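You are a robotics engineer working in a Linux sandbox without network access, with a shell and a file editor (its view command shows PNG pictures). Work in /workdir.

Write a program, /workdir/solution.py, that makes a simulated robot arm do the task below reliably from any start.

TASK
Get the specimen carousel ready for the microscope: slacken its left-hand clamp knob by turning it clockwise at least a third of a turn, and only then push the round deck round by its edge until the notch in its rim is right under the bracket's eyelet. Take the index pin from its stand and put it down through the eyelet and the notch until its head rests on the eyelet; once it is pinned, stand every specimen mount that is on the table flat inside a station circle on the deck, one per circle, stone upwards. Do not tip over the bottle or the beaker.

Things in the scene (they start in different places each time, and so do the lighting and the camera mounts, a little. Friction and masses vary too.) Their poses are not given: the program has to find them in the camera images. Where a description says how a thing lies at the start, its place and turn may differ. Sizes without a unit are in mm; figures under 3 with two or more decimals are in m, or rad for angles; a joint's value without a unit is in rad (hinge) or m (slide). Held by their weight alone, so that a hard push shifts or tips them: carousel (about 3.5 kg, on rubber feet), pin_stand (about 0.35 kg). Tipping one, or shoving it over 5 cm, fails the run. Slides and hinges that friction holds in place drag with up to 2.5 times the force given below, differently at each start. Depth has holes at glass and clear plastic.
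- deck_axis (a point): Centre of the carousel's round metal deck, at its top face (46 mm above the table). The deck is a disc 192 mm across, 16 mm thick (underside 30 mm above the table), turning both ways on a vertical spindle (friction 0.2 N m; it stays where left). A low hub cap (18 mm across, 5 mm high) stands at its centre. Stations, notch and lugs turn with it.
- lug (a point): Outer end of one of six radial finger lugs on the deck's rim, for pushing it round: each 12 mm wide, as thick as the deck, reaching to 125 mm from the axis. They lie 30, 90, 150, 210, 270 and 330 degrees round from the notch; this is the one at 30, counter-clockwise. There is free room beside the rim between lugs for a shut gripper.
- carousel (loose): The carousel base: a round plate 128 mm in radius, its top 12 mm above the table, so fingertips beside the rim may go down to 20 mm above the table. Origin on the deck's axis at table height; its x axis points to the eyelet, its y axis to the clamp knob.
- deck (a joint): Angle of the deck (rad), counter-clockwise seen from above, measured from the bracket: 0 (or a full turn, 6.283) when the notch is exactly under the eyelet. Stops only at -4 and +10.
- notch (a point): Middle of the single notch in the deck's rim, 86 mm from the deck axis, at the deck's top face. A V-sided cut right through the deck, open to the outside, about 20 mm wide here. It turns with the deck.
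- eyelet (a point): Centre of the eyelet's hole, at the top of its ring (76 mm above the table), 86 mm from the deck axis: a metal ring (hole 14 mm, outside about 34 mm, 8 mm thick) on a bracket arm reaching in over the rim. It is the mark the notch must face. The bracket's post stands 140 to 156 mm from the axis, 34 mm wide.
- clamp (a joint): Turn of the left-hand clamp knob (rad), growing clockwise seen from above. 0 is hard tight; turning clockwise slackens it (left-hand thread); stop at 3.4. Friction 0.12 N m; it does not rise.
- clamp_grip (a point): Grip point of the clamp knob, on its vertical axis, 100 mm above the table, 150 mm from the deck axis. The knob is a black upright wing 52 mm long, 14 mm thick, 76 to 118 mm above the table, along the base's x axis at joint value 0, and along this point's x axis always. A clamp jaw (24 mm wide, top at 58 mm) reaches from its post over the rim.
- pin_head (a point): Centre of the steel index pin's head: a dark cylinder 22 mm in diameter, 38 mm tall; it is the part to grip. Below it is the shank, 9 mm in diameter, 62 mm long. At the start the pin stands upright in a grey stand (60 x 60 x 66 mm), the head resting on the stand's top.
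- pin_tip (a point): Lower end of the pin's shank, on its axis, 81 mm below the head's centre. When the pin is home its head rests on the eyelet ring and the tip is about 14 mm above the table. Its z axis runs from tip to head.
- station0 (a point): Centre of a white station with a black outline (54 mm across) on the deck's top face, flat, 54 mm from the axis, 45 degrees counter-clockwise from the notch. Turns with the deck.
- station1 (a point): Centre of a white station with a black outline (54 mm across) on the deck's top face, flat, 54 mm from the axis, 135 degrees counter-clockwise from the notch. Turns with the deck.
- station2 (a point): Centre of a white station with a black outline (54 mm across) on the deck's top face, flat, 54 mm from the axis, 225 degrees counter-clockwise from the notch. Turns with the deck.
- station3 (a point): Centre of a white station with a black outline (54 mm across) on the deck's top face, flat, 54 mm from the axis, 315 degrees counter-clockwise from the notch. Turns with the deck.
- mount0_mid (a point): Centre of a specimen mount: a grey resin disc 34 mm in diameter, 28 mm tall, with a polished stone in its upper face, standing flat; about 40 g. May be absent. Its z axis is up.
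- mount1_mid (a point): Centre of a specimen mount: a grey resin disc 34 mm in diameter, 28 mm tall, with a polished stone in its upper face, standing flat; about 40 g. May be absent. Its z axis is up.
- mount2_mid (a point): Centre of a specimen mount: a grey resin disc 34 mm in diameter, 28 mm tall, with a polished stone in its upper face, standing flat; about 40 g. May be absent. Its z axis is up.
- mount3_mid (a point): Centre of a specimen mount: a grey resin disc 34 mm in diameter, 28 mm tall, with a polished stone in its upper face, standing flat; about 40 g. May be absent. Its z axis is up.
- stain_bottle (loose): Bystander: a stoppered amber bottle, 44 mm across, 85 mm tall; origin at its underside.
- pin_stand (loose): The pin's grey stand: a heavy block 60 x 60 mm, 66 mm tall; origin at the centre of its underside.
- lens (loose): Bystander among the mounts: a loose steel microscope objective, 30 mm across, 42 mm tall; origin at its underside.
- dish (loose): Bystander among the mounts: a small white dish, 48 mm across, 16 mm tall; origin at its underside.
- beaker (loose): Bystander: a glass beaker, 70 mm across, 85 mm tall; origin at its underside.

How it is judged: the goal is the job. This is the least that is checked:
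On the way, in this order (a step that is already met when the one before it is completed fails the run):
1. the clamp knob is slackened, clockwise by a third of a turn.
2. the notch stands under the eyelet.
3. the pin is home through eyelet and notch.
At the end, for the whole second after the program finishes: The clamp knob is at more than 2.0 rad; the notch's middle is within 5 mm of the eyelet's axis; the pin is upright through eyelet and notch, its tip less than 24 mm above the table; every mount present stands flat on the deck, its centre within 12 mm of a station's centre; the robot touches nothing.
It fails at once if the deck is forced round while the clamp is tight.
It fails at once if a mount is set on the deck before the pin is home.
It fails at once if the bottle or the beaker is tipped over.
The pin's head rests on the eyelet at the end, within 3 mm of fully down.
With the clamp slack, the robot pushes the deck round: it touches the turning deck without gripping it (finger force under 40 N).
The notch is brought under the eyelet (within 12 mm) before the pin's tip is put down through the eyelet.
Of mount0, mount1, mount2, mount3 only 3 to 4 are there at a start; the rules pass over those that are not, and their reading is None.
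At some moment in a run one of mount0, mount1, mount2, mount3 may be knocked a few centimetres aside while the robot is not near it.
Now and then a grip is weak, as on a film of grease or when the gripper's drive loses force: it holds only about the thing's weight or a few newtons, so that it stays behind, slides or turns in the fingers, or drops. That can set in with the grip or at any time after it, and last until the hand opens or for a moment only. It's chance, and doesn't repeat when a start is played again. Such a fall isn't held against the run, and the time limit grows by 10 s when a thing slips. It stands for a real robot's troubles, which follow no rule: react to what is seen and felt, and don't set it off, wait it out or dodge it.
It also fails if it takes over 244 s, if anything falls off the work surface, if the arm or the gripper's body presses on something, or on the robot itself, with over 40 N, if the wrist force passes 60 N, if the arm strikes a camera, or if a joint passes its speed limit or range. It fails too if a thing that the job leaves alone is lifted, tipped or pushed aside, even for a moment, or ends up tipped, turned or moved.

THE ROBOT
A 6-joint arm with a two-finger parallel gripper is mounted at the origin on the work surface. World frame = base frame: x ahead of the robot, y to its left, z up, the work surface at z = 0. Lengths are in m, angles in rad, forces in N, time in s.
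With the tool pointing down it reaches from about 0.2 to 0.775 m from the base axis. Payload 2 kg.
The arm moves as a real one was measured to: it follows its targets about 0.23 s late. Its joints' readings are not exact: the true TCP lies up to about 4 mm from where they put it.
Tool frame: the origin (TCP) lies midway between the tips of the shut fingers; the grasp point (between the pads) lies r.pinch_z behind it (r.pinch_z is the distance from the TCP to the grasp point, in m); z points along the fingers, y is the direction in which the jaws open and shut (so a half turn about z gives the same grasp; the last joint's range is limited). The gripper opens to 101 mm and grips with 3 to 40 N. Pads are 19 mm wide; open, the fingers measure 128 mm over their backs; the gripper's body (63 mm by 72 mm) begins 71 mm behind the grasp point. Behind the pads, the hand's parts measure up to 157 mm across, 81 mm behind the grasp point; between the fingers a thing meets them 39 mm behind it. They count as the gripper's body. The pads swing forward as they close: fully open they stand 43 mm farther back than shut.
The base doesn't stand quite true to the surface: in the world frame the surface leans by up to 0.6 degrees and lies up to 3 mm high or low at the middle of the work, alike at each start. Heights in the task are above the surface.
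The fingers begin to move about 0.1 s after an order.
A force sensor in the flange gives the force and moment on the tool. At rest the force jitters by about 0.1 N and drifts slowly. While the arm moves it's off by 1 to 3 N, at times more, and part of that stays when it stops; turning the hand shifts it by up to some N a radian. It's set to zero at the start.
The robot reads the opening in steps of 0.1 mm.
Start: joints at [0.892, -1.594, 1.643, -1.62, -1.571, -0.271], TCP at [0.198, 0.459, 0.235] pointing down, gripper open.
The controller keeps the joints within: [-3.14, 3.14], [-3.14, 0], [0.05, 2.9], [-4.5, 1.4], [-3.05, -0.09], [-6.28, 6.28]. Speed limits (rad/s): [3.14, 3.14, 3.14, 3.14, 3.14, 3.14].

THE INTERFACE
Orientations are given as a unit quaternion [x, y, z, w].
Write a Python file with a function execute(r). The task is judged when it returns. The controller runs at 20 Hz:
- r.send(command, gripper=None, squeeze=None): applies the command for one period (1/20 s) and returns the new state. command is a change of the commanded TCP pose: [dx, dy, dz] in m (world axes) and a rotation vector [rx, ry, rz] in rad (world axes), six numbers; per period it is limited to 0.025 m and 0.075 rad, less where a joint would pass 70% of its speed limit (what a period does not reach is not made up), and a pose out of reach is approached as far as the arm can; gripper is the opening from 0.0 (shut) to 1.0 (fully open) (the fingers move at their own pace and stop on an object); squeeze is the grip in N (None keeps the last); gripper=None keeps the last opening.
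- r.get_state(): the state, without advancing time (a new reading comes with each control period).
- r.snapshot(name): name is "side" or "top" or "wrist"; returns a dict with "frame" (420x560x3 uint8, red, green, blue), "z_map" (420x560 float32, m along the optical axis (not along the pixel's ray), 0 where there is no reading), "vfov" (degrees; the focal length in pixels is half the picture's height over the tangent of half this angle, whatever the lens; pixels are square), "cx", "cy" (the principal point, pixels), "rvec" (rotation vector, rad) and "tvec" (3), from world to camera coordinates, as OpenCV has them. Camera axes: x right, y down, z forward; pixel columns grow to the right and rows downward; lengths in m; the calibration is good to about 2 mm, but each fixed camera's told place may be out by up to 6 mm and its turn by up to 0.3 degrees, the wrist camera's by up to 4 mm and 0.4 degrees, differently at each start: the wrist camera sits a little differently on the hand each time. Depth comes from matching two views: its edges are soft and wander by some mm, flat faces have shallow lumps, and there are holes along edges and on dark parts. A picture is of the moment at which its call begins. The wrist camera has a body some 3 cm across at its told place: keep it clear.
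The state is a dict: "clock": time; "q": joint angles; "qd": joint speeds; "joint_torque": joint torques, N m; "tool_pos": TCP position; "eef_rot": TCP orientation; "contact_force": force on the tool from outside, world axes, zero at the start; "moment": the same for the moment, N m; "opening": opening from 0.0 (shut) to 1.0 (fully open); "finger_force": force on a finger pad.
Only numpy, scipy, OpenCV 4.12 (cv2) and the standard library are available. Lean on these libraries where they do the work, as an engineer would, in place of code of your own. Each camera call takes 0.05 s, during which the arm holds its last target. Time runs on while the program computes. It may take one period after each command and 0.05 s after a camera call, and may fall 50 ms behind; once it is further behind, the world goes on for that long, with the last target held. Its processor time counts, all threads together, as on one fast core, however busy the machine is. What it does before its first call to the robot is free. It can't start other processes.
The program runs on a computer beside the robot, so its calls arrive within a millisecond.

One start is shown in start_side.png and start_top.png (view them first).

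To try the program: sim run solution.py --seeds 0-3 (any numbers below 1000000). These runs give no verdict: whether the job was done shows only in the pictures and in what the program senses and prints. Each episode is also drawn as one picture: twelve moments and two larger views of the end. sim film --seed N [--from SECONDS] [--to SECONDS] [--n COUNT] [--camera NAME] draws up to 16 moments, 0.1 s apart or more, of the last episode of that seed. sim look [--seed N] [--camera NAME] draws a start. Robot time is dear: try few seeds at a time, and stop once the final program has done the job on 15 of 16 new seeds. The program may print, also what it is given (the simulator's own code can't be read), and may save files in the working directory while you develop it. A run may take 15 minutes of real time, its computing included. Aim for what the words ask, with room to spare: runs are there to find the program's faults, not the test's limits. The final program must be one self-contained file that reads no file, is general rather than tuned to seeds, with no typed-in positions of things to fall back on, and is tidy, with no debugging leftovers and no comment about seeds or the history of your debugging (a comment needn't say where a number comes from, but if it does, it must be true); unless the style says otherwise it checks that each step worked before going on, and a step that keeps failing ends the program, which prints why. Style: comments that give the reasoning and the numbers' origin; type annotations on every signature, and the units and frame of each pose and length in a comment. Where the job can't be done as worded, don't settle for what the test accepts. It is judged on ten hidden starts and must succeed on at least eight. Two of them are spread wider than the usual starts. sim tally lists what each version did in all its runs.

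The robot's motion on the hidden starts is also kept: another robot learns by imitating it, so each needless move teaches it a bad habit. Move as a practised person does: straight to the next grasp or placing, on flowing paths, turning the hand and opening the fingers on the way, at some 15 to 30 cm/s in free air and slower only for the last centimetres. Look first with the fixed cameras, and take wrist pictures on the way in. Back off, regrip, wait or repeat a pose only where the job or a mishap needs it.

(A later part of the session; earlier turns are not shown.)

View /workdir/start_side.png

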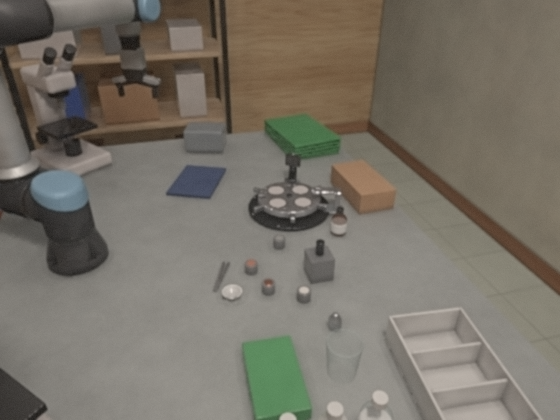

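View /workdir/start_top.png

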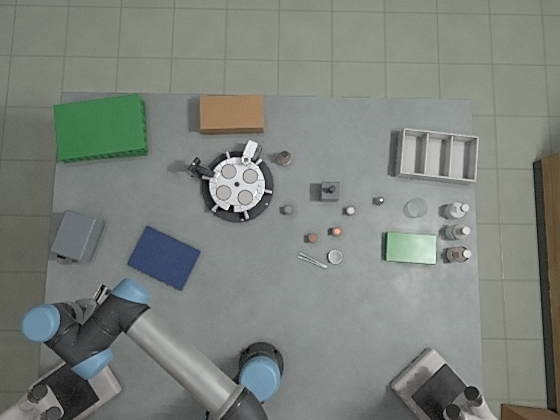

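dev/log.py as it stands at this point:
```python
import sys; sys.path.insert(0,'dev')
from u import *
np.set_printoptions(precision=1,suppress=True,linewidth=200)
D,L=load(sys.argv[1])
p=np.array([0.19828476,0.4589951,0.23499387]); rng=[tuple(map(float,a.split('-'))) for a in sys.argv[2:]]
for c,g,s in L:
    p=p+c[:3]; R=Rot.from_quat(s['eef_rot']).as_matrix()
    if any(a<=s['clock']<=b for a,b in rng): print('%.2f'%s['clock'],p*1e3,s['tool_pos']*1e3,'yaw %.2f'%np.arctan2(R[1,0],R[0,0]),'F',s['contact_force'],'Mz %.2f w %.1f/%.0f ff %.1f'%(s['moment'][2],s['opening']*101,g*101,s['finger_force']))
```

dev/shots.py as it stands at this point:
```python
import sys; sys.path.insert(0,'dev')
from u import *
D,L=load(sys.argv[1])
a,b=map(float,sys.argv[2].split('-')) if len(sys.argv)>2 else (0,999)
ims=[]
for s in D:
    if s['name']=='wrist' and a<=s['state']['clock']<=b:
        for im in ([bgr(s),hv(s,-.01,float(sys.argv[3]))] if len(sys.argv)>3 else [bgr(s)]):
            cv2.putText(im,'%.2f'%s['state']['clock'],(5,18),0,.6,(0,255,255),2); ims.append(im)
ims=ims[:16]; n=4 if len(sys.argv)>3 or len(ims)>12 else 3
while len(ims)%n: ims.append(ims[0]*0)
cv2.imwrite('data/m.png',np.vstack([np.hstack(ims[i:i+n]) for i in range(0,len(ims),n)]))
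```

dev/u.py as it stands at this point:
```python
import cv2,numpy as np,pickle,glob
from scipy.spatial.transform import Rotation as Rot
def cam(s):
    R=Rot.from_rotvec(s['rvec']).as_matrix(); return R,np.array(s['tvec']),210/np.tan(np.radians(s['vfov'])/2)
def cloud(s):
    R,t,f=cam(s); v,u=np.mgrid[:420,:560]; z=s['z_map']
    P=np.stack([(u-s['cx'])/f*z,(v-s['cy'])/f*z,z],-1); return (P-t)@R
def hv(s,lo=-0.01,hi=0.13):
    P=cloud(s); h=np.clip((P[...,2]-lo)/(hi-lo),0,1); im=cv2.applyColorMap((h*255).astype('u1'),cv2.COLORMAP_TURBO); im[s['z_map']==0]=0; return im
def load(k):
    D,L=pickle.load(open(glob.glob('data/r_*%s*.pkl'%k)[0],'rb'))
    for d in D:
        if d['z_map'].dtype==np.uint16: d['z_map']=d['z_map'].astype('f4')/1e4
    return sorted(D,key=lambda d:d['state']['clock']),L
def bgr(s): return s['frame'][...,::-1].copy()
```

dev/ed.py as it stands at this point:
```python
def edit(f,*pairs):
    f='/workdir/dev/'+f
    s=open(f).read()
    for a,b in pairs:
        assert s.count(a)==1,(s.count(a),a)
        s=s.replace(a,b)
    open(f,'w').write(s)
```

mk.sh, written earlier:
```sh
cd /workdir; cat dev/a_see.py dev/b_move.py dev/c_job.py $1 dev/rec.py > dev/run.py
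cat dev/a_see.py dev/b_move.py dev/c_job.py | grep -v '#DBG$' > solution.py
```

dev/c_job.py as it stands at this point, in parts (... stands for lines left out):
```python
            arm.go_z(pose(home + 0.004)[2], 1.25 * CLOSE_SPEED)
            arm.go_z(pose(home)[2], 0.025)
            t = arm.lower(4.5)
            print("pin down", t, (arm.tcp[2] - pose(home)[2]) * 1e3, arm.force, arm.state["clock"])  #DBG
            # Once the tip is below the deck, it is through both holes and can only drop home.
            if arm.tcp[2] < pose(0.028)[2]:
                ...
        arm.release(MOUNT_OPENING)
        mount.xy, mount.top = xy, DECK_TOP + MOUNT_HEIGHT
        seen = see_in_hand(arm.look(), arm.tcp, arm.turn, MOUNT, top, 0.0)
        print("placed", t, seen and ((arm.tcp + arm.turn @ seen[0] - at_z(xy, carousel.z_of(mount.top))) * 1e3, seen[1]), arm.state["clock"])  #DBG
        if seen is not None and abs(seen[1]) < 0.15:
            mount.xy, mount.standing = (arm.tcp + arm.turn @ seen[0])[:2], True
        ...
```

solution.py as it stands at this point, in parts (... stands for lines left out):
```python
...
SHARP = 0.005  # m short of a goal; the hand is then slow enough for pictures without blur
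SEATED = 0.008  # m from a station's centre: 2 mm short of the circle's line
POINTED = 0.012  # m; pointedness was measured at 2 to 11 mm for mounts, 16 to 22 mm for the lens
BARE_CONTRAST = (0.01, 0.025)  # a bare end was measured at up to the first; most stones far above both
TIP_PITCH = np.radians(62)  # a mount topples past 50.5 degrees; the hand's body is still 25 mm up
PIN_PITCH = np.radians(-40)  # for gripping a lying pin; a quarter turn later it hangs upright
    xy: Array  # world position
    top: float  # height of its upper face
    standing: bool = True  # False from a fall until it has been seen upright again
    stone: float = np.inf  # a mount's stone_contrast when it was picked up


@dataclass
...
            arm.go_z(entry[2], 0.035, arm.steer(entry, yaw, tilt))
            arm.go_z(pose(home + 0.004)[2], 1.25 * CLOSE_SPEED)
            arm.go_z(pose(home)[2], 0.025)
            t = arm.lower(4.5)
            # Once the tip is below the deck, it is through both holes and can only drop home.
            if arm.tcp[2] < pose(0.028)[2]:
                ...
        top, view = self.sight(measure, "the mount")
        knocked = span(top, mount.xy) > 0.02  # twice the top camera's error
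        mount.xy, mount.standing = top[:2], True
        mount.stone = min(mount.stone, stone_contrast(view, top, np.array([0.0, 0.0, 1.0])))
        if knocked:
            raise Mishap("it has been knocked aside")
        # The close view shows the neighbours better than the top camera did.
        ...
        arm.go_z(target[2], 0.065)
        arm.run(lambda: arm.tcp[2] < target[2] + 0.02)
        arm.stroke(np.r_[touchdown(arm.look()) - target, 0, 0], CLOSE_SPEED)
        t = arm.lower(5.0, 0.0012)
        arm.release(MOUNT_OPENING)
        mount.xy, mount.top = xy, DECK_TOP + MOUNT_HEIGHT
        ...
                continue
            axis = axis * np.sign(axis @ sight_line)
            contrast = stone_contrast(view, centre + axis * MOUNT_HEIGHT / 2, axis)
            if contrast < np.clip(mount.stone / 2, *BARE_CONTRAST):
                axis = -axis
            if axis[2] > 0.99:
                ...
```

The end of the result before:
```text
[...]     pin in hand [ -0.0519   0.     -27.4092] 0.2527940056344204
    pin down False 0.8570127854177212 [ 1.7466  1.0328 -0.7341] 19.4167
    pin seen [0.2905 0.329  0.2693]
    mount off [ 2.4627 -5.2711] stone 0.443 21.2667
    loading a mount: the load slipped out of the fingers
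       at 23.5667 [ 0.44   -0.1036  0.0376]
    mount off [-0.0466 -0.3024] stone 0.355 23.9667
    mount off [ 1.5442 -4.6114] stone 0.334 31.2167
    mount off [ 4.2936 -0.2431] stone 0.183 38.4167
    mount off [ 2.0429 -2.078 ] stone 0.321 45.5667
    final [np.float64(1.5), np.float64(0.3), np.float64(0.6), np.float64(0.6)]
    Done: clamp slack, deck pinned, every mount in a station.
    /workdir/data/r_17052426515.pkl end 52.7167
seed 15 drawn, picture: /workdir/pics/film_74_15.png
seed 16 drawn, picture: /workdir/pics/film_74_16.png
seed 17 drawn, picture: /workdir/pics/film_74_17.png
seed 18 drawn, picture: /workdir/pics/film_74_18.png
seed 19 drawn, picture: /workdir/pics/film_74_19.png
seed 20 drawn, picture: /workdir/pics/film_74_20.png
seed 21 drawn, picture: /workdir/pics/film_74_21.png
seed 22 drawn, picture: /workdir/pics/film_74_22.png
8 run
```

```bash
cd /workdir; python3 dev/log.py 16935236358 15.1-15.85 17.8-18.4 | cut -c1-140; python3 dev/log.py 17022184733 30.6-31.15 | cut -c1-140;  python3 dev/shots.py 17003881210 1-9; cat > dev/t10.py <<'E'
import sys; sys.path.insert(0,'dev'); sys.path.insert(0,'.')
from u import *
from solution import *
np.set_printoptions(precision=1,suppress=True,linewidth=200)
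T=lambda st:Rot.from_quat(st['eef_rot']).as_matrix()
def views(k,ts):
    D,L=load(k); W=[d for d in D if d['name']=='wrist']; st=W[0]['state']; sh=FINGERTIP_CENTROID-fingertip_centroid(View(W[0],np.zeros(3)),st['tool_pos'],T(st))
    for t in ts:
        s=min(W,key=lambda d:abs(d['state']['clock']-t)); yield View(s,T(s['state'])@sh),s
ims=[]
for k,ts,xy,h in(('16935214312',[48.85],[.566,.137],.074),('16738506653',[56.55],[.566,.137],.074),('16935183650',[53.3,57.7,78.8],[.37,.148],.028)):
    for v,s in views(k,ts):
        c=see_disc(v,np.array(xy),h,.017,.05); print(k,stone_contrast(v,c,np.array([0,0,1.])))
        pr=[]
        for r in np.arange(6,16):
            px=v.project(at_z(c[:2]+r/1e3*unit(np.arange(48)*np.pi/24),c[2]))[None].astype('f4'); pr.append(cv2.remap(v.frame.astype('f4'),px,None,cv2.INTER_LINEAR)[0].mean(0))
        print(np.array(pr).T); u=v.project(c).astype(int); ims.append(cv2.resize(bgr(s)[u[1]-35:u[1]+35,u[0]-35:u[0]+35],None,fx=5,fy=5))
cv2.imwrite('data/m2.png',np.hstack(ims))
E
python3 dev/t10.py
```

View /workdir/data/m.png

View /workdir/data/m2.png

```text
15.12 [ 640.3 -122.4   78.3] [ 640.3 -122.4   78.7] yaw 1.88 F [1.7 0.4 0.4] Mz 0.03 w 24.3/0 ff 0.0
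15.18 [ 640.3 -122.4   78.3] [ 640.4 -122.4   78.8] yaw 1.88 F [1.4 0.9 2.3] Mz 0.03 w 21.4/0 ff 11.6
15.22 [ 640.3 -122.4   78.3] [ 640.4 -122.4   78.7] yaw 1.88 F [0.7 0.9 3.8] Mz 0.04 w 21.4/0 ff 11.8
15.28 [ 640.3 -122.4   78.3] [ 640.4 -122.4   78.7] yaw 1.88 F [0.6 0.7 3.9] Mz 0.03 w 21.4/0 ff 11.8
15.32 [ 640.3 -122.4   78.5] [ 640.4 -122.4   78.7] yaw 1.88 F [0.4 0.8 4. ] Mz 0.04 w 21.4/0 ff 11.8
15.38 [ 640.3 -122.4   79.5] [ 640.4 -122.4   78.6] yaw 1.88 F [1.6 0.7 1.1] Mz 0.04 w 21.7/0 ff 5.3
15.43 [ 640.3 -122.4   82.2] [ 640.3 -122.4   78.6] yaw 1.88 F [1.8 0.6 0.7] Mz 0.03 w 21.8/0 ff 3.3
15.47 [ 640.3 -122.4   87. ] [ 640.2 -122.3   78.8] yaw 1.88 F [ 1.4  0.1 -0.2] Mz 0.03 w 21.8/0 ff 3.1
15.53 [ 640.3 -122.4   94. ] [ 640.2 -122.3   79.7] yaw 1.88 F [ 1.8  0.5 -0.3] Mz 0.04 w 21.8/0 ff 3.0
15.57 [ 640.3 -122.4  102.8] [ 640.1 -122.3   81.6] yaw 1.88 F [ 1.5  0.8 -0.9] Mz 0.04 w 21.8/0 ff 2.8
15.62 [ 640.3 -122.4  112.9] [ 640.1 -122.3   84.9] yaw 1.88 F [ 1.5  0.4 -0.6] Mz 0.03 w 21.8/0 ff 2.5
15.68 [ 640.3 -122.4  123.3] [ 640.2 -122.3   89.7] yaw 1.88 F [ 2.   1.2 -0.9] Mz 0.03 w 21.8/0 ff 2.8
15.72 [ 640.3 -122.4  133.8] [ 640.2 -122.4   96. ] yaw 1.88 F [ 1.2  0.6 -1.2] Mz 0.04 w 21.7/0 ff 2.8
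15.78 [ 640.3 -122.4  144.2] [ 640.4 -122.4  103.5] yaw 1.88 F [ 1.1  1.  -1.1] Mz 0.03 w 21.1/0 ff 2.3
15.82 [ 640.3 -122.4  154.6] [ 640.5 -122.5  112. ] yaw 1.88 F [ 0.4  0.7 -1.3] Mz 0.04 w 11.9/0 ff 0.0
17.82 [ 639.8 -123.1   78.2] [ 640.  -123.2   78.6] yaw 1.91 F [0.9 1.  3.7] Mz 0.04 w 21.4/0 ff 11.8
17.88 [ 639.8 -123.1   78.3] [ 640.  -123.2   78.6] yaw 1.91 F [0.5 0.6 4.1] Mz 0.03 w 21.4/0 ff 11.8
17.93 [ 639.8 -123.1   79.4] [ 640.  -123.2   78.5] yaw 1.91 F [2.4 0.1 1.3] Mz 0.03 w 21.6/0 ff 7.5
17.98 [ 639.8 -123.1   82. ] [ 639.9 -123.1   78.5] yaw 1.91 F [2.  0.6 0.4] Mz 0.04 w 21.7/0 ff 5.8
18.02 [ 639.8 -123.1   86.9] [ 639.8 -123.1   78.7] yaw 1.91 F [ 1.5  0.4 -0.4] Mz 0.04 w 21.7/0 ff 5.6
18.07 [ 639.8 -123.1   93.8] [ 639.7 -123.1   79.6] yaw 1.91 F [ 1.2  0.4 -0.7] Mz 0.05 w 21.7/0 ff 5.4
18.12 [ 639.8 -123.1  102.7] [ 639.7 -123.    81.5] yaw 1.91 F [ 1.8  0.8 -1.4] Mz 0.03 w 21.7/0 ff 5.1
18.18 [ 639.8 -123.1  112.8] [ 639.7 -123.1   84.8] yaw 1.91 F [ 2.3  0.  -1.1] Mz 0.04 w 21.7/0 ff 4.5
18.23 [ 639.8 -123.1  123.2] [ 639.7 -123.1   89.6] yaw 1.91 F [ 2.2 -0.  -2.8] Mz 0.03 w 21.6/0 ff 5.0
18.27 [ 639.8 -123.1  133.7] [ 639.8 -123.1   95.9] yaw 1.91 F [ 2.8  0.  -1.9] Mz 0.03 w 21.4/0 ff 4.9
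18.32 [ 639.8 -123.1  144.1] [ 639.9 -123.2  103.4] yaw 1.91 F [3.  0.5 0.5] Mz 0.04 w 20.7/0 ff 4.4
18.38 [ 639.8 -123.1  154.6] [ 640.1 -123.2  111.9] yaw 1.91 F [3.4 0.8 0.5] Mz 0.03 w 11.1/0 ff 0.0
30.63 [442.6 -75.6   3. ] [442.8 -75.7   3.1] yaw -2.11 F [-1.6 -1.5  0.6] Mz -0.02 w 33.8/0 ff 6.8
30.68 [442.6 -75.6   4.1] [442.7 -75.7   3. ] yaw -2.11 F [-1.3 -1.6  0.6] Mz -0.01 w 33.9/0 ff 2.0
30.73 [442.6 -75.6   6.9] [442.6 -75.6   3. ] yaw -2.11 F [-1.5 -0.9 -0.1] Mz -0.01 w 33.9/0 ff 1.6
30.78 [442.6 -75.6  12. ] [442.5 -75.6   3.3] yaw -2.11 F [-1.7 -1.  -0.3] Mz -0.02 w 33.9/0 ff 1.5
30.83 [442.6 -75.6  19.3] [442.5 -75.6   4.3] yaw -2.11 F [-1.7 -1.  -0.4] Mz -0.01 w 33.9/0 ff 1.4
30.88 [442.6 -75.6  28.6] [442.4 -75.6   6.4] yaw -2.11 F [-1.5 -2.1 -0.5] Mz -0.02 w 33.9/0 ff 1.3
30.93 [442.6 -75.6  39. ] [442.4 -75.6   9.9] yaw -2.11 F [-1.6 -1.2 -0.8] Mz -0.01 w 33.9/0 ff 1.1
30.98 [442.6 -75.6  49.6] [442.5 -75.6  14.9] yaw -2.11 F [-2.6 -1.3 -0.7] Mz -0.01 w 33.9/0 ff 1.4
31.03 [442.6 -75.6  60.3] [442.6 -75.6  21.4] yaw -2.11 F [-2.  -1.7 -0.5] Mz -0.01 w 33.8/0 ff 1.4
31.08 [442.6 -75.6  71. ] [442.8 -75.7  29.2] yaw -2.11 F [-1.8 -1.  -0.3] Mz -0.01 w 30.2/0 ff 0.0
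31.13 [442.6 -75.6  81.6] [443.  -75.8  37.9] yaw -2.11 F [-1.3 -0.5 -0.7] Mz -0.01 w 20.3/0 ff 0.0
16935214312 0.11650485436893206
[[143.9 143.8 143.8 143.  139.1 134.7 131.2 130.2 129.9 129.6]
 [142.5 142.6 142.6 141.8 137.7 133.4 130.  128.9 128.5 127.9]
 [140.9 140.9 141.1 140.6 137.2 133.8 131.1 130.6 130.4 129.8]]
16738506653 0.12439024390243901
[[144.  144.  143.9 143.  138.8 134.4 131.1 129.9 129.9 129.4]
 [142.6 142.6 142.5 141.7 137.6 133.1 129.9 128.6 128.4 127.7]
 [140.9 141.  141.  140.6 137.1 133.4 130.9 130.1 130.3 129.6]]
16935183650 0.007731958762886599
[[117.2 117.5 117.1 117.4 117.3 117.1 117.3 117.3 117.9 115.8]
 [118.7 119.  118.7 118.9 118.8 118.7 119.  118.8 119.4 117.1]
 [120.7 121.  120.6 120.7 120.7 120.5 120.9 120.6 121.2 118.9]]
16935183650 0.0077720207253886
[[116.9 117.3 117.3 117.2 116.9 117.3 117.1 117.2 117.6 116.9]
 [118.6 118.9 118.9 119.  118.6 118.9 118.8 118.8 119.1 118.2]
 [120.5 120.8 120.8 120.8 120.5 120.8 120.7 120.7 121.  120.1]]
16935183650 0.19946808510638298
[[137.5 138.6 139.3 139.  135.6 125.6 116.8 114.5 114.6 111.9]
 [130.2 131.3 132.2 132.5 130.5 122.5 115.8 115.  115.7 113.1]
 [130.1 131.2 132.1 132.6 130.9 123.5 117.1 116.7 117.5 114.8]]
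```

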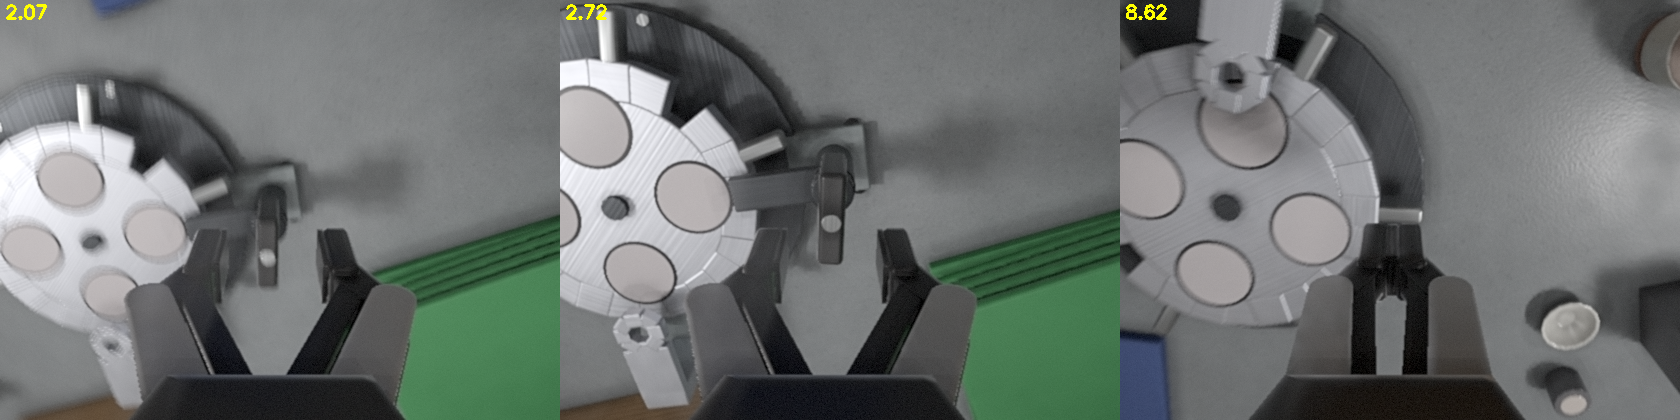

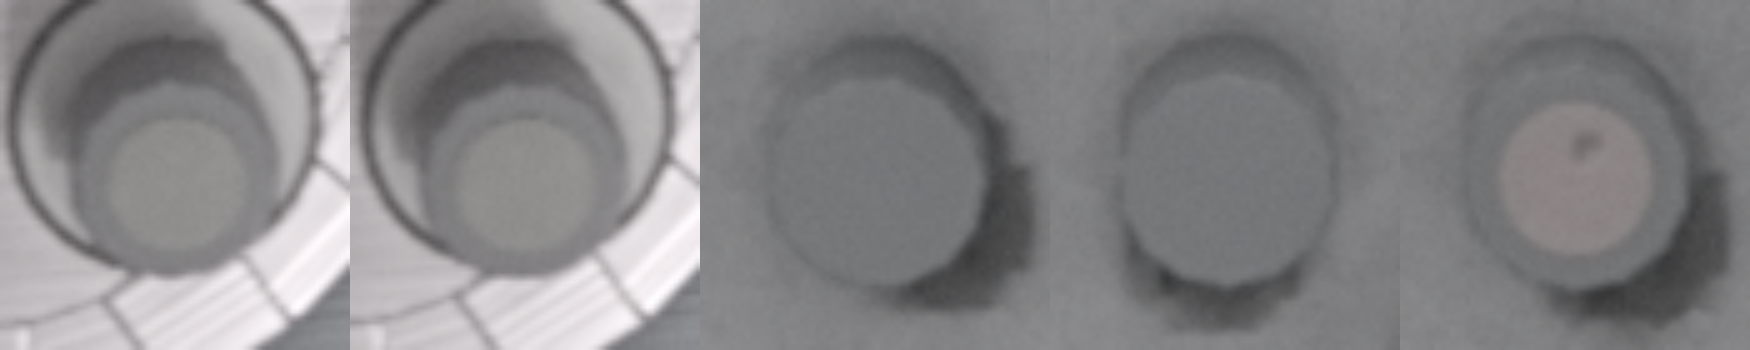

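```bash
cd /workdir; python3 - <<'E'
import sys; sys.path.insert(0,'dev')
from ed import edit
edit('c_job.py',("    stone: float = np.inf  # a mount's stone_contrast when it was picked up\n",""),
("BARE_CONTRAST = (0.01, 0.025)  # a bare end was measured at up to the first; most stones far above both","STONE_CONTRAST = 0.025  # in sharp pictures a bare end measured under 0.01, a grey stone about 0.1"),
("        mount.stone = min(mount.stone, stone_contrast(view, top, np.array([0.0, 0.0, 1.0])))\n",""),
("np.clip(mount.stone / 2, *BARE_CONTRAST)","STONE_CONTRAST"),
("t = arm.lower(4.5)","arm.lower(4.5)"),("t = arm.lower(5.0","arm.lower(5.0"),('"pin down", t,','"pin down",'),('"placed", t,','"placed",'))
E
sh dev/mk.sh; sim tally | tail -8; wc -l solution.py; awk 'length>112{print FNR": "length}' solution.py | tr '\n' ' '; sed -n '/- the job/,$p' solution.py | head -c 29000
```

```text
version 7, dev/run.py: 3 runs, on seeds 3-5; peak wrist force 36 N, highest fall 88 mm, largest shift of a thing to be left alone 0 mm
version 8, dev/run.py: 3 runs, on seeds 6-8; peak wrist force 11 N, highest fall 89 mm, largest shift of a thing to be left alone 1 mm
version 9, dev/run.py: 3 runs, on seeds 6-8; peak wrist force 11 N, highest fall 112 mm, largest shift of a thing to be left alone 1 mm
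version 10, dev/run.py: 4 runs, on seeds 9-12; peak wrist force 26 N, highest fall 0 mm, largest shift of a thing to be left alone 1 mm
version 11, dev/run2.py: 1 runs, on seeds 13; peak wrist force 25 N, highest fall 0 mm, largest shift of a thing to be left alone 0 mm
version 12, dev/run.py: 4 runs, on seeds 14-17; peak wrist force 29 N, highest fall 0 mm, largest shift of a thing to be left alone 0 mm
version 13, dev/run.py: 8 runs, on seeds 15-22; peak wrist force 11 N, highest fall 5 mm, largest shift of a thing to be left alone 0 mm
The program as it stands hasn't run.
1588 solution.py
313: 114 436: 115 444: 122 498: 125 629: 116 822: 114 841: 118 869: 114 1040: 115 1042: 121 1395: 121 1440: 114 1473: 126 1544: 115 1566: 119 # ------------------------------------------------------------------------------------- the job

YAWS = np.arange(-YAW_LIMIT, YAW_LIMIT, np.pi / 36)  # the hand's yaws to choose from
SLACK_TURN = 2.45  # rad: a third of a turn and 20 degrees to spare
PUSH_ORBIT = 0.114  # m: the rim's 96 mm, half the shut fingers' 27 mm, and 4.5 mm of air
PUSH_OFFSET = LUG_HALF_WIDTH + 0.0095  # m from a lug's middle to the TCP: half a pad's width more
PUSH_SECTOR = np.radians([120, 334])  # from the eyelet; leaves the hand 8 mm from knob and bracket
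PUSH_SPEED = 1.1  # rad/s; braked gently, the deck's friction keeps it from coasting on
RUN_UP = 0.007 / PUSH_ORBIT  # rad: the fingers come down 7 mm short of the lug
PIN_GRIP = 0.028  # m from the top of the pin's head down to the TCP
MOUNT_GRIP = 0.026  # m from a mount's top down to the TCP; the fingertips end 6 mm above its base
PIN_OPENING, MOUNT_OPENING = 0.042, 0.050  # m: 10 and 8 mm of air on each side
# N. Many times the weight, yet a load that meets something early slides before the wrist's limit.
PIN_SQUEEZE, MOUNT_SQUEEZE = 12.0, 10.0
TURNING_SQUEEZE = 18.0  # N, for a fallen thing, which must not swing in the fingers
MOUNT_SPACING = 2 * MOUNT_RADIUS + 0.004  # m between centres; half the stations' 76 mm
BLUR = 0.003  # m, about a pixel: things look this much wider to the top camera
SHARP = 0.005  # m short of a goal; the hand is then slow enough for pictures without blur
SEATED = 0.008  # m from a station's centre: 2 mm short of the circle's line
POINTED = 0.012  # m; pointedness was measured at 2 to 11 mm for mounts, 16 to 22 mm for the lens
STONE_CONTRAST = 0.025  # in sharp pictures a bare end measured under 0.01, a grey stone about 0.1
TIP_PITCH = np.radians(62)  # a mount topples past 50.5 degrees; the hand's body is still 25 mm up
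PIN_PITCH = np.radians(-40)  # for gripping a lying pin; a quarter turn later it hangs upright


@dataclass(eq=False)
class Item:
    """A mount or the pin, when it is not in the hand."""

    xy: Array  # world position
    top: float  # height of its upper face
    standing: bool = True  # False from a fall until it has been seen upright again


@dataclass
class Grip:
    """A way to take hold of a fallen item from above."""

    centre: Array  # world xyz of the point on its axis that comes between the pads
    yaws: Array  # the hand's possible yaws
    width: float  # m between the pads
    cost: float = 0.0  # how much less welcome it is, on the scale of turning_cost


def turning_cost(room: Array, turn: Array) -> Array:
    """Rates hand yaws: each mm of room short of 12 mm is as bad as 0.3 rad of turning."""
    return np.abs(turn) + 300 * np.maximum(0.012 - room, 0)


def equivalent_yaws(yaw: float, period: float) -> Array:
    """All yaws within the hand's range that differ from `yaw` by whole periods."""
    yaws = wrap(yaw, period) + period * np.arange(-4, 5)
    return yaws[np.abs(yaws) < YAW_LIMIT]


class Job:
    """What is known of the scene, and the steps of the task."""

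    def __init__(self, robot: Any) -> None:
        self.robot = robot
        self.first = {name: View(robot.snapshot(name), np.zeros(3)) for name in ("top", "side")}
        self.arm = Arm(robot)
        self.home = self.arm.pose.copy()  # here the arm hides nothing from the fixed cameras
        top = self.first["top"]
        self.top_shift = np.zeros(3)  # m, world: brings the top camera in line with the wrist camera
        self.carousel = carousel = find_carousel(top)
        self.pin = Item(find_stand(top, carousel), STAND_TOP + HEAD_LENGTH)
        things = sorted(find_small_things(top, carousel), key=lambda thing: thing[1])
        if things and things[-1][1] > POINTED:
            things.pop()  # the one lens
        self.mounts = [Item(xy, MOUNT_HEIGHT) for xy, _ in things[:len(STATION_ANGLES)]]
        if len(self.mounts) < 3:
            raise Failure(f"only {len(self.mounts)} mounts are visible")
        self.slack_yaw: float | None = None  # the hand's yaw, on the knob, once that is slack
        self.any_fall = False
        # Things that will move, or are known exactly, are kept apart from the rest of the scene.
        scenery = seen_obstacles(top)
        keep = (span(scenery, carousel.axis) > PLATE_RADIUS + 0.008) & (span(scenery, np.zeros(2)) < 0.95)
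        for xy, radius in [(carousel.point(KNOB_ORBIT, np.pi / 2), 0.04), (carousel.point(0.14, 0), 0.03),
                           *((mount.xy, 0.028) for mount in self.mounts)]:
            keep &= span(scenery, xy) > radius
        on_stand = span(scenery, self.pin.xy) < 0.045
        scenery[on_stand, 2] = np.minimum(scenery[on_stand, 2], STAND_TOP)
        self.scenery = scenery[keep]

    def run(self) -> None:
        """The task from start to end."""
        self.repeat(self.slacken_clamp, "slackening the clamp", 4)
        self.repeat(self.align_deck, "turning the deck", 4)
        self.repeat(self.pin_deck, "pinning the deck", 5)
        for _ in range(3):
            for _ in range(2 * len(self.mounts)):
                self.survey()
                mount = self.next_mount()
                if mount is None:
                    break
                self.repeat(lambda: self.load_mount(mount), "loading a mount", 6)
            if self.inspect_deck():
                return
        raise Failure("the mounts do not stay in their stations")

    # ---- shared by all steps

    def repeat(self, step: Callable[[], None], name: str, tries: int) -> None:
        """Run a step until it goes through without a mishap."""
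        for _ in range(tries):
            try:
                return step()
            except Mishap as mishap:
                print(f"{name}: {mishap}")
        raise Failure(f"{name} failed {tries} times")

    def obstacles(self, but: Item | None = None) -> Array:
        """Everything that stands on the table now, but for one item."""
        items = [(self.pin, HEAD_RADIUS), *((mount, MOUNT_RADIUS) for mount in self.mounts)]
        return np.vstack([self.scenery, carousel_obstacles(self.carousel),
                          *(posts(item.xy, radius, item.top) for item, radius in items if item is not but)])

    def travel(self, goal: Array, load: Item | None = None, hang: float = 0.0) -> None:
        """Queue a hop to a pose, over whatever is in the way. A load hangs `hang` below the TCP.
        The 32 mm margin is what the hop's rounding and the arm's lag take off its corners."""
        tallest = tallest_on_way(self.obstacles(load), self.arm.goal, goal)
        self.arm.hop(goal, self.carousel.z_of(tallest) + hang + 0.032)

    def above(self, xy: Array, height: float, yaw: float) -> Array:
        """The tool-down pose with the TCP at xy and `height`."""
        return np.r_[xy[:2], self.carousel.z_of(height), yaw, 0.0]

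    def sight(self, measure: Callable[[View], Any], what: str) -> Any:
        """The first result of `measure` on wrist pictures taken as the hand moves in."""
        for _ in range(4):
            result = measure(self.arm.look())
            if result is not None:
                return result
            for _ in range(3):
                self.arm.tick()
        raise Mishap(f"the wrist camera did not find {what}")

    def see_deck(self, view: View) -> Array | None:
        """Update the deck's axis and notch from a wrist picture; returns how far the axis moved."""
        carousel = self.carousel
        fit = fit_stations(view, carousel.axis, carousel.notch + np.arange(-0.21, 0.22, 0.03), 18)
        if fit is None:
            return None
        moved = fit[0] - carousel.axis
        carousel.axis, carousel.notch = fit
        return moved

    def notch_error(self) -> float:
        """Distance (m) from the notch's middle to the eyelet's axis, as last seen."""
        return EYELET_ORBIT * abs(wrap(self.carousel.notch - self.carousel.yaw))

    def take(self, tcp: Array, yaw: float, width: float, squeeze: float) -> None:
        """From above a thing `width` wide, go down to the world point `tcp` and grip it."""
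        arm = self.arm
        arm.run(lambda: abs(arm.width - arm.width_order) < 0.009)
        arm.go_z(tcp[2], CLOSE_SPEED, arm.steer(tcp, yaw))
        if arm.lower(8.0, 0.003):
            raise Mishap("the fingers met something on the way down")
        arm.grasp(width, squeeze)

    # ---- the clamp

    def knob_yaw(self, knob: Array) -> float:
        """Of the half turns that fit the wing, the one needing least turning up to the push."""
        def cost(yaw: float) -> float:
            return abs(yaw - self.arm.goal[3]) / TURN_SPEED + self.plan_push(np.r_[knob, 0.0, yaw - SLACK_TURN])[0]

        return min((yaw for yaw in equivalent_yaws(self.carousel.yaw, np.pi) if yaw - SLACK_TURN > -YAW_LIMIT), key=cost)

    def slacken_clamp(self) -> None:
        """Turn the knob clockwise until it is SLACK_TURN from where it started."""
        arm, carousel = self.arm, self.carousel
        knob = carousel.point(KNOB_ORBIT, np.pi / 2)
        first_look = self.slack_yaw is None
        arm.set_fingers(0.04 if first_look else max(0.04, arm.width + 0.008))
        # From 60 mm above the knob the camera takes in the deck as well.
        self.travel(self.above(knob, KNOB_TOP + 0.06, self.knob_yaw(knob) if first_look else arm.goal[3]))
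        arm.go_z(carousel.z_of(KNOB_TOP + 0.015), 1.5 * CLOSE_SPEED)
        arm.run(lambda: arm.tcp[2] > carousel.z_of(KNOB_TOP + 0.012))
        arm.come_over(0.045)

        def measure(view: View) -> tuple[Array, float] | None:
            """The knob's top and angle; with the deck in view, the carousel's exact pose too."""
            seen = see_knob(view, knob)
            moved = self.see_deck(view) if seen else None
            if moved is not None:
                self.shift_layout(at_z(moved, 0.0))
                carousel.yaw = wrap(bearing(seen[0] - carousel.axis) - np.pi / 2)
            return seen

        # A first picture, at speed, is good for steering; a sharp one follows on the way down.
        top, wing = self.sight(measure, "the clamp knob")
        arm.steer(top, arm.goal[3] + wrap(wing - arm.goal[3], np.pi))
        arm.come_over(SHARP)
        top, wing = measure(arm.look()) or (top, wing)
        if first_look:
            self.slack_yaw = arm.goal[3] + wrap(wing - arm.goal[3], np.pi) - SLACK_TURN
        turn = wrap(wing - self.slack_yaw - SLACK_TURN / 2, np.pi) + SLACK_TURN / 2
        arm.set_fingers(0.04)
        # The wing's friction of up to 0.3 N m takes 16 N across a 19 mm pad.
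        self.take(top - (0, 0, 0.028), self.slack_yaw + turn, KNOB_WIDTH, 35.0)
        rest = np.median(arm.forces, axis=0)
        arm.add(np.outer(profile(abs(turn) / 1.25), [0, 0, 0, -turn, 0]), 0)
        while len(arm.queue):
            # Give way to side loads beyond the sensor's error, so as not to shove the carousel.
            load = (arm.force - rest)[:2]
            arm.queue[0, :2] += 1e-5 * load * max(1 - 5.0 / (np.linalg.norm(load) + 1e-9), 0)
            arm.tick()
            if arm.width > KNOB_WIDTH + 0.005:
                arm.brake()
                break
        arm.settle(0.002)
        # A wing still flat between the pads has turned with the hand; 1.5 mm more is 7 degrees.
        followed = arm.width < KNOB_WIDTH + 0.0015 and abs(arm.pose[3] - self.slack_yaw) < 0.1
        arm.release(arm.width + 0.018)
        if not followed:
            raise Mishap("the knob twisted the fingers open")

    def shift_layout(self, shift: Array) -> None:
        """Move all that the top camera saw by its error (m, world) at the carousel."""
        self.top_shift += shift
        self.scenery += shift
        for item in (self.pin, *self.mounts):
            item.xy = item.xy + shift[:2]

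    # ---- the deck

    def plan_push(self, here: Array) -> tuple[float, float, float, float]:
        """The quickest single push from the pose `here` that brings the notch to the eyelet: the
        time (s) up to reaching the pin, the lug's angle from the notch, the deck's turn, and the
        hand's yaw from the lug's direction."""
        carousel = self.carousel
        error = wrap(carousel.notch - carousel.yaw)
        plans = []
        for turn in (-error, 2 * np.pi * np.sign(error) - error):
            for lug in LUG_ANGLES:
                end = lug - np.sign(turn) * PUSH_OFFSET / PUSH_ORBIT
                start = end - turn - np.sign(turn) * RUN_UP
                if min(start, end) < PUSH_SECTOR[0] or max(start, end) > PUSH_SECTOR[1]:
                    continue
                for last in equivalent_yaws(carousel.yaw + lug + np.pi / 2, np.pi):
                    time = abs(turn) / PUSH_SPEED
                    time += np.hypot(span(here, carousel.point(PUSH_ORBIT, start)) / TRAVEL_SPEED,
                                     (last - turn - here[3]) / TURN_SPEED)
                    time += np.hypot(span(self.pin.xy, carousel.point(PUSH_ORBIT, end)) / TRAVEL_SPEED,
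                                     np.abs(self.pin_yaws() - last).min() / TURN_SPEED)
                    if abs(last - turn) < YAW_LIMIT:
                        plans.append((time, lug, turn, last - carousel.yaw - lug))
        if not plans:
            raise Failure("no lug can be pushed without meeting the knob or the bracket")
        return min(plans)

    def align_deck(self) -> None:
        """Push a lug round with the side of the shut fingers until the notch is under the eyelet."""
        arm, carousel = self.arm, self.carousel
        _, lug, turn, side = self.plan_push(arm.goal)
        way = np.sign(turn)

        def poses(remaining: Array) -> Array:
            """Hand poses, flat against the lug, when the deck still has `remaining` to turn."""
            angle = carousel.yaw + lug - remaining
            xy = carousel.axis[:2] + PUSH_ORBIT * unit(angle) - way * PUSH_OFFSET * unit(angle + np.pi / 2)
< truncated lines 273-274 >
....031)), angle + side, np.zeros(len(xy))]

        start = poses(np.array([turn + way * RUN_UP]))[0]
        self.travel(self.above(start, DECK_TOP + 0.025, start[3]))
        arm.go_z(start[2], 1.25 * CLOSE_SPEED)
        arm.run(lambda: arm.tcp[2] > carousel.z_of(KNOB_TOP + 0.005) or span(arm.tcp, start) < 0.03)
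        arm.set_fingers(0.0, 5.0)
        arm.come_over(1.5 * SHARP)
        self.see_deck(arm.look())
        turn += wrap(carousel.yaw - carousel.notch - turn)
        path = poses((turn + way * RUN_UP) * (1 - profile((abs(turn) + RUN_UP) / PUSH_SPEED, 0.55)))
        arm.stroke(path[0] - arm.goal, CLOSE_SPEED)
        arm.add(path, len(arm.queue) - 2)
        try:
            arm.settle(0.001)
            carousel.notch = carousel.yaw
        except Mishap:
            pushed = arm.pose[3] + wrap(bearing(arm.turn[:, 0]) - arm.pose[3]) - path[0, 3] - way * RUN_UP
            carousel.notch += way * max(way * pushed, 0)
            raise
        # Ease off the lug while rising, and check the notch from above on leaving for the pin.
        self.go_to_pin()
        arm.add(poses(way * RUN_UP / 2 * profile(0.05)), 0)
        arm.run(lambda: arm.tcp[2] > carousel.z_of(0.095))
        arm.set_fingers(PIN_OPENING)
        if self.see_deck(arm.look()) is None:
            arm.brake()
            self.overlook_deck()
            self.sight(self.see_deck, "the deck")
        if self.notch_error() > 0.0025:
            arm.brake()
            raise Mishap(f"the notch is {self.notch_error() * 1000:.1f} mm from the eyelet")

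    def overlook_deck(self) -> None:
        """Move to where the wrist camera, which looks back past the fingers, sees the whole deck."""
        yaw = self.arm.goal[3]
        self.travel(self.above(self.carousel.axis[:2] - 0.02 * unit(yaw), 0.22, yaw))
        self.arm.settle(0.01)

    # ---- the pin

    def pin_yaws(self) -> Array:
        """Yaws for handling the pin: at the eyelet they have the camera over the stations."""
        return YAWS[np.abs(wrap(YAWS - self.carousel.yaw - np.pi)) < 1.2]

    def go_to_pin(self) -> None:
        """Queue the move to just above the standing pin."""
        arm, pin, yaws = self.arm, self.pin, self.pin_yaws()
        room = hand_room(self.obstacles(pin), pin.xy, pin.top - PIN_GRIP, PIN_OPENING, yaws)
        self.travel(self.above(pin.xy, pin.top + 0.025, yaws[turning_cost(room, yaws - arm.goal[3]).argmin()]))

    def pin_is_home(self, top: Array) -> bool:
        """Whether the top of the pin's head (world xyz) is where it rests on the eyelet."""
        carousel = self.carousel
        return (span(top, carousel.point(EYELET_ORBIT, 0)) < 0.006
                and abs(top[2] - carousel.z_of(EYELET_TOP + HEAD_LENGTH)) < 0.0025)

    def pin_deck(self) -> None:
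        """Take the pin from where it is and put it home."""
        arm, pin = self.arm, self.pin
        top, tilt = np.array([0, 0, -PIN_GRIP]), 0.0  # its pose in the tool frame, once held
        if pin.standing:
            arm.set_fingers(PIN_OPENING)
            if np.linalg.norm(arm.goal[:3] - self.above(pin.xy, pin.top + 0.025, 0.0)[:3]) > 0.005:
                self.go_to_pin()
            arm.run(lambda: arm.width > 2 * HEAD_RADIUS + 0.01)
            arm.come_over(0.04)
            pin.standing = False
            head = self.sight(lambda view: see_disc(view, pin.xy, pin.top, HEAD_RADIUS, 0.03), "the pin")
            pin.xy = head[:2]
            self.take(head - (0, 0, PIN_GRIP), arm.goal[3], 2 * HEAD_RADIUS, PIN_SQUEEZE)
        else:
            head, axis, _ = self.find_fallen(pin, PIN)
            if self.pin_is_home(head) and axis[2] > 0.95:
                return self.note_pinned()
            if axis[2] < 0.85:
                top, tilt = self.raise_lying_pin(head, axis)
            else:
                self.go_to_pin()
                arm.come_over()
                self.take(head - PIN_GRIP * axis, arm.goal[3], 2 * HEAD_RADIUS, PIN_SQUEEZE)
        try:
            self.insert_pin(top, tilt)
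        except Slip:
            pin.standing = tilt == 0 and span(arm.tcp, pin.xy) < 0.004  # it slid back into its hole
            raise

    def note_pinned(self) -> None:
        """Record that the pin is home."""
        self.pin = Item(self.carousel.point(EYELET_ORBIT, 0), EYELET_TOP + HEAD_LENGTH)

    def insert_pin(self, top: Array, tilt: float) -> None:
        """Carry the held pin (tool-frame pose as in `see_in_hand`) to the eyelet and seat it."""
        arm, carousel = self.arm, self.carousel
        eyelet = carousel.point(EYELET_ORBIT, 0)
        yaw = arm.goal[3] if tilt == 0 else self.nearest_yaw(lean_yaw(eyelet, tilt))

        def pose(tip_height: float, aside: Array | float = 0.0) -> Array:
            """The hand's pose for the pin upright, its tip at a height over the eyelet."""
            head = at_z(carousel.point(EYELET_ORBIT, 0) + aside, carousel.z_of(tip_height + PIN_LENGTH))
            return np.r_[head - hand_turn(yaw, tilt).apply(top), yaw, tilt]

        # With 8 mm more the tip is out of the stand's hole before the hand moves sideways.
        self.travel(pose(EYELET_TOP + 0.03), self.pin, pose(0.0)[2] - carousel.z_of(0.0) + 0.008)
        arm.come_over(0.045)
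        home = EYELET_TOP + HEAD_LENGTH - PIN_LENGTH  # the tip's height
        # The hole leaves 2.5 mm of play; after two misses, feel round it in steps of that size.
        for aside in (0.0, 0.0, *(0.003 * unit(np.arange(6) * np.pi / 3))):
            # First see whether the pin has slid; then, on the way down, take the exact bearings.
            top, tilt = see_in_hand(arm.look(), arm.tcp, arm.turn, PIN, top, tilt) or (top, tilt)
            near = pose(EYELET_TOP + 0.012, aside)
            arm.go_z(near[2], CLOSE_SPEED, arm.steer(near, yaw, tilt))
            arm.come_over(SHARP)
            view = arm.look()
            self.see_deck(view)
            top, tilt = see_in_hand(view, arm.tcp, arm.turn, PIN, top, tilt) or (top, tilt)
            if self.notch_error() > 0.0045:
                raise Failure("the notch has moved away from the eyelet")
            entry = pose(EYELET_TOP - 0.004, aside)
            arm.go_z(entry[2], 0.035, arm.steer(entry, yaw, tilt))
            arm.go_z(pose(home + 0.004)[2], 1.25 * CLOSE_SPEED)
            arm.go_z(pose(home)[2], 0.025)
            arm.lower(4.5)
            # Once the tip is below the deck, it is through both holes and can only drop home.
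            if arm.tcp[2] < pose(0.028)[2]:
                break
            print("pinning the deck: the pin's tip missed the hole")
            arm.go_z(pose(EYELET_TOP + 0.025)[2], CLOSE_SPEED)
            arm.settle()
        else:
            raise Failure("the pin does not go through the eyelet and the notch")
        arm.release(PIN_OPENING)
        seen = see_in_hand(arm.look(), arm.tcp, arm.turn, PIN, top, tilt)
        at_home = seen is not None and self.pin_is_home(arm.tcp + arm.turn @ seen[0])
        if abs(tilt) > 0.15:
            self.straighten()
        if not at_home:
            raise Mishap("the pin's head does not rest on the eyelet")
        self.note_pinned()

    # ---- the mounts

    def station_of(self, mount: Item) -> int | None:
        """The station in which a mount stands, if any."""
        distances = span(self.carousel.stations(), mount.xy)
        return int(distances.argmin()) if mount.standing and distances.min() < SEATED else None

    def next_mount(self) -> Item | None:
        """The mount to load next: the nearest, unless its neighbours hem it in."""
        def cost(mount: Item) -> float:
            room = hand_room(self.obstacles(mount), mount.xy, mount.top - MOUNT_GRIP, MOUNT_OPENING, YAWS[:36])
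            return float(span(mount.xy, self.arm.goal) + 50 * max(0.008 - room.max(), 0))

        return min((mount for mount in self.mounts if self.station_of(mount) is None), key=cost, default=None)

    def survey(self, but: Item | None = None) -> None:
        """Follow, with the top camera, any mount that has been knocked from its place."""
        top = View(self.robot.snapshot("top"), self.top_shift)
        for mount in self.mounts:
            seen = top.heights_at(mount.xy + 0.006 * unit(np.arange(6) * np.pi / 3), mount.top)
            if mount is but or (seen < mount.top - 0.014).sum() < 3:
                continue
            found = strays(top, self.obstacles(mount), self.first["top"].clear_of(ARM_LEVEL))
            points = min(found, key=lambda points: span(points.mean(axis=0), mount.xy), default=None)
            if points is not None and span(points.mean(axis=0), mount.xy) < 0.15:
                print("a mount has been knocked aside")
                mount.xy = points[points[:, 2] > np.median(points[:, 2])][:, :2].mean(axis=0).astype(float)
                # It needs a closer look if it has left the deck, or might be one that fell earlier.
                off_deck = mount.top > DECK_TOP and span(mount.xy, self.carousel.axis) > DECK_RADIUS - 0.01
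                mount.standing &= not (off_deck or self.any_fall)

    def see_mount(self, view: View, mount: Item) -> Array | None:
        """World xyz of a standing mount's top in a wrist picture, up to a knock's distance (75 mm
        at most, as observed) from where it was. The eyelet looks much like a mount on the deck."""
        others = [other.xy for other in (self.pin, *self.mounts) if other is not mount]
        return see_disc(view, mount.xy, mount.top, MOUNT_RADIUS, 0.09, others)

    def grip_for(self, mount: Item, obstacles: Array, yaws: Array = YAWS) -> tuple[float, float, float]:
        """Yaw, opening (m) and room (m) for a grip on a standing mount; it opens less if cramped."""
        options = []
        for extra, width in ((0.0, MOUNT_OPENING), (1.5, MOUNT_OPENING - 0.008)):
            room = hand_room(obstacles, mount.xy, mount.top - MOUNT_GRIP, width, yaws)
            cost = turning_cost(room, yaws - self.arm.goal[3]) + extra
            options.append((cost.min(), yaws[cost.argmin()], width, room[cost.argmin()]))
        return min(options)[1:]

    def load_mount(self, mount: Item) -> None:
        """Stand one mount in a free station."""
        arm = self.arm
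        if not mount.standing:
            self.stand_up(mount)
            if self.station_of(mount) is not None:
                return
        yaw, width, _ = self.grip_for(mount, self.obstacles(mount))
        self.travel(self.above(mount.xy, mount.top + 0.032, yaw))
        arm.run(lambda: span(arm.tcp, mount.xy) < 0.07)
        arm.set_fingers(width)
        arm.run(lambda: arm.width > 2 * MOUNT_RADIUS)
        arm.come_over(0.03)

        def measure(view: View) -> tuple[Array, View] | None:
            top = self.see_mount(view, mount)
            return None if top is None else (top, view)

        mount.standing = False
        top, view = self.sight(measure, "the mount")
        knocked = span(top, mount.xy) > 0.02  # twice the top camera's error
        mount.xy, mount.standing = top[:2], True
        if knocked:
            raise Mishap("it has been knocked aside")
        # The close view shows the neighbours better than the top camera did.
        obstacles = np.vstack([low_obstacles(view), self.obstacles(mount)])
        obstacles = obstacles[span(obstacles, top) > MOUNT_RADIUS + 0.006]
        if hand_room(obstacles, top, mount.top - MOUNT_GRIP, width, np.array([yaw]))[0] < 0.005:
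            yaw, width, room = self.grip_for(mount, obstacles)
            if room < -BLUR:
                raise Failure("a mount stands too close to other things to be gripped")
            arm.set_fingers(width)
        self.take(top - (0, 0, MOUNT_GRIP), yaw, 2 * MOUNT_RADIUS, MOUNT_SQUEEZE)
        mount.standing = False
        self.survey(mount)
        try:
            self.place_mount(mount)
        except Slip:
            # Lost within 4 cm of where it stood, it has only stayed behind.
            mount.standing = span(arm.tcp, top) < 0.012 and arm.tcp[2] < top[2] + 0.015
            raise

    def place_mount(self, mount: Item) -> None:
        """Carry the held mount to a free station and set it down."""
        arm, carousel = self.arm, self.carousel
        obstacles, hang = self.obstacles(mount), MOUNT_HEIGHT - MOUNT_GRIP
        options = []
        for xy in carousel.stations():
            if all(span(other.xy, xy) >= MOUNT_SPACING for other in self.mounts if other is not mount):
                room = hand_room(obstacles, xy, DECK_TOP + hang, MOUNT_OPENING, YAWS)
                cost = turning_cost(room, YAWS - arm.goal[3])
                # Far stations first, so that later mounts need not be carried over these.
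                options.append((cost.min() - 15 * span(arm.goal, xy), YAWS[cost.argmin()], xy))
        if not options:
            raise Failure("no station is free")
        _, yaw, xy = min(options, key=lambda option: option[0])
        self.travel(self.above(xy, DECK_TOP + MOUNT_HEIGHT + hang + 0.005, yaw), mount, hang)
        arm.run(lambda: span(arm.tcp, xy) < 0.055)
        view = arm.look()
        self.track_on_deck(view, mount)
        if any(span(other.xy, xy) < MOUNT_SPACING for other in self.mounts if other is not mount):
            print("another mount has been knocked into the way")
            return self.place_mount(mount)
        top, tilt = np.array([0, 0, -MOUNT_GRIP]), 0.0  # its pose in the tool frame

        def touchdown(view: View) -> Array:
            """Where the TCP sets the mount 0.7 mm over the station, as it now sits in the fingers.
            One that has swung lands on its lower edge and rocks flat from there."""
            nonlocal top, tilt
            top, tilt = see_in_hand(view, arm.tcp, arm.turn, MOUNT, top, tilt) or (top, tilt)
            base = top + MOUNT_HEIGHT * np.array([-np.sin(tilt), 0, np.cos(tilt)])
            return at_z(xy - base[0] * unit(yaw), carousel.axis[2] + base[2] + MOUNT_RADIUS * abs(np.sin(tilt)) + 0.0007)

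        # It can slide at any time, so look on the way in and again just before it lands.
        target = touchdown(view)
        arm.steer(target)
        arm.go_z(target[2], 0.065)
        arm.run(lambda: arm.tcp[2] < target[2] + 0.02)
        arm.stroke(np.r_[touchdown(arm.look()) - target, 0, 0], CLOSE_SPEED)
        arm.lower(5.0, 0.0012)
        arm.release(MOUNT_OPENING)
        mount.xy, mount.top = xy, DECK_TOP + MOUNT_HEIGHT
        seen = see_in_hand(arm.look(), arm.tcp, arm.turn, MOUNT, top, 0.0)
        if seen is not None and abs(seen[1]) < 0.15:
            mount.xy, mount.standing = (arm.tcp + arm.turn @ seen[0])[:2], True
        if self.station_of(mount) is None:
            raise Mishap("the mount did not come to stand in its circle")

    def track_on_deck(self, view: View, held: Item | None = None) -> list[Item]:
        """Update where the mounts on the deck stand from a wrist picture; returns those not seen."""
        unseen = []
        for mo
```

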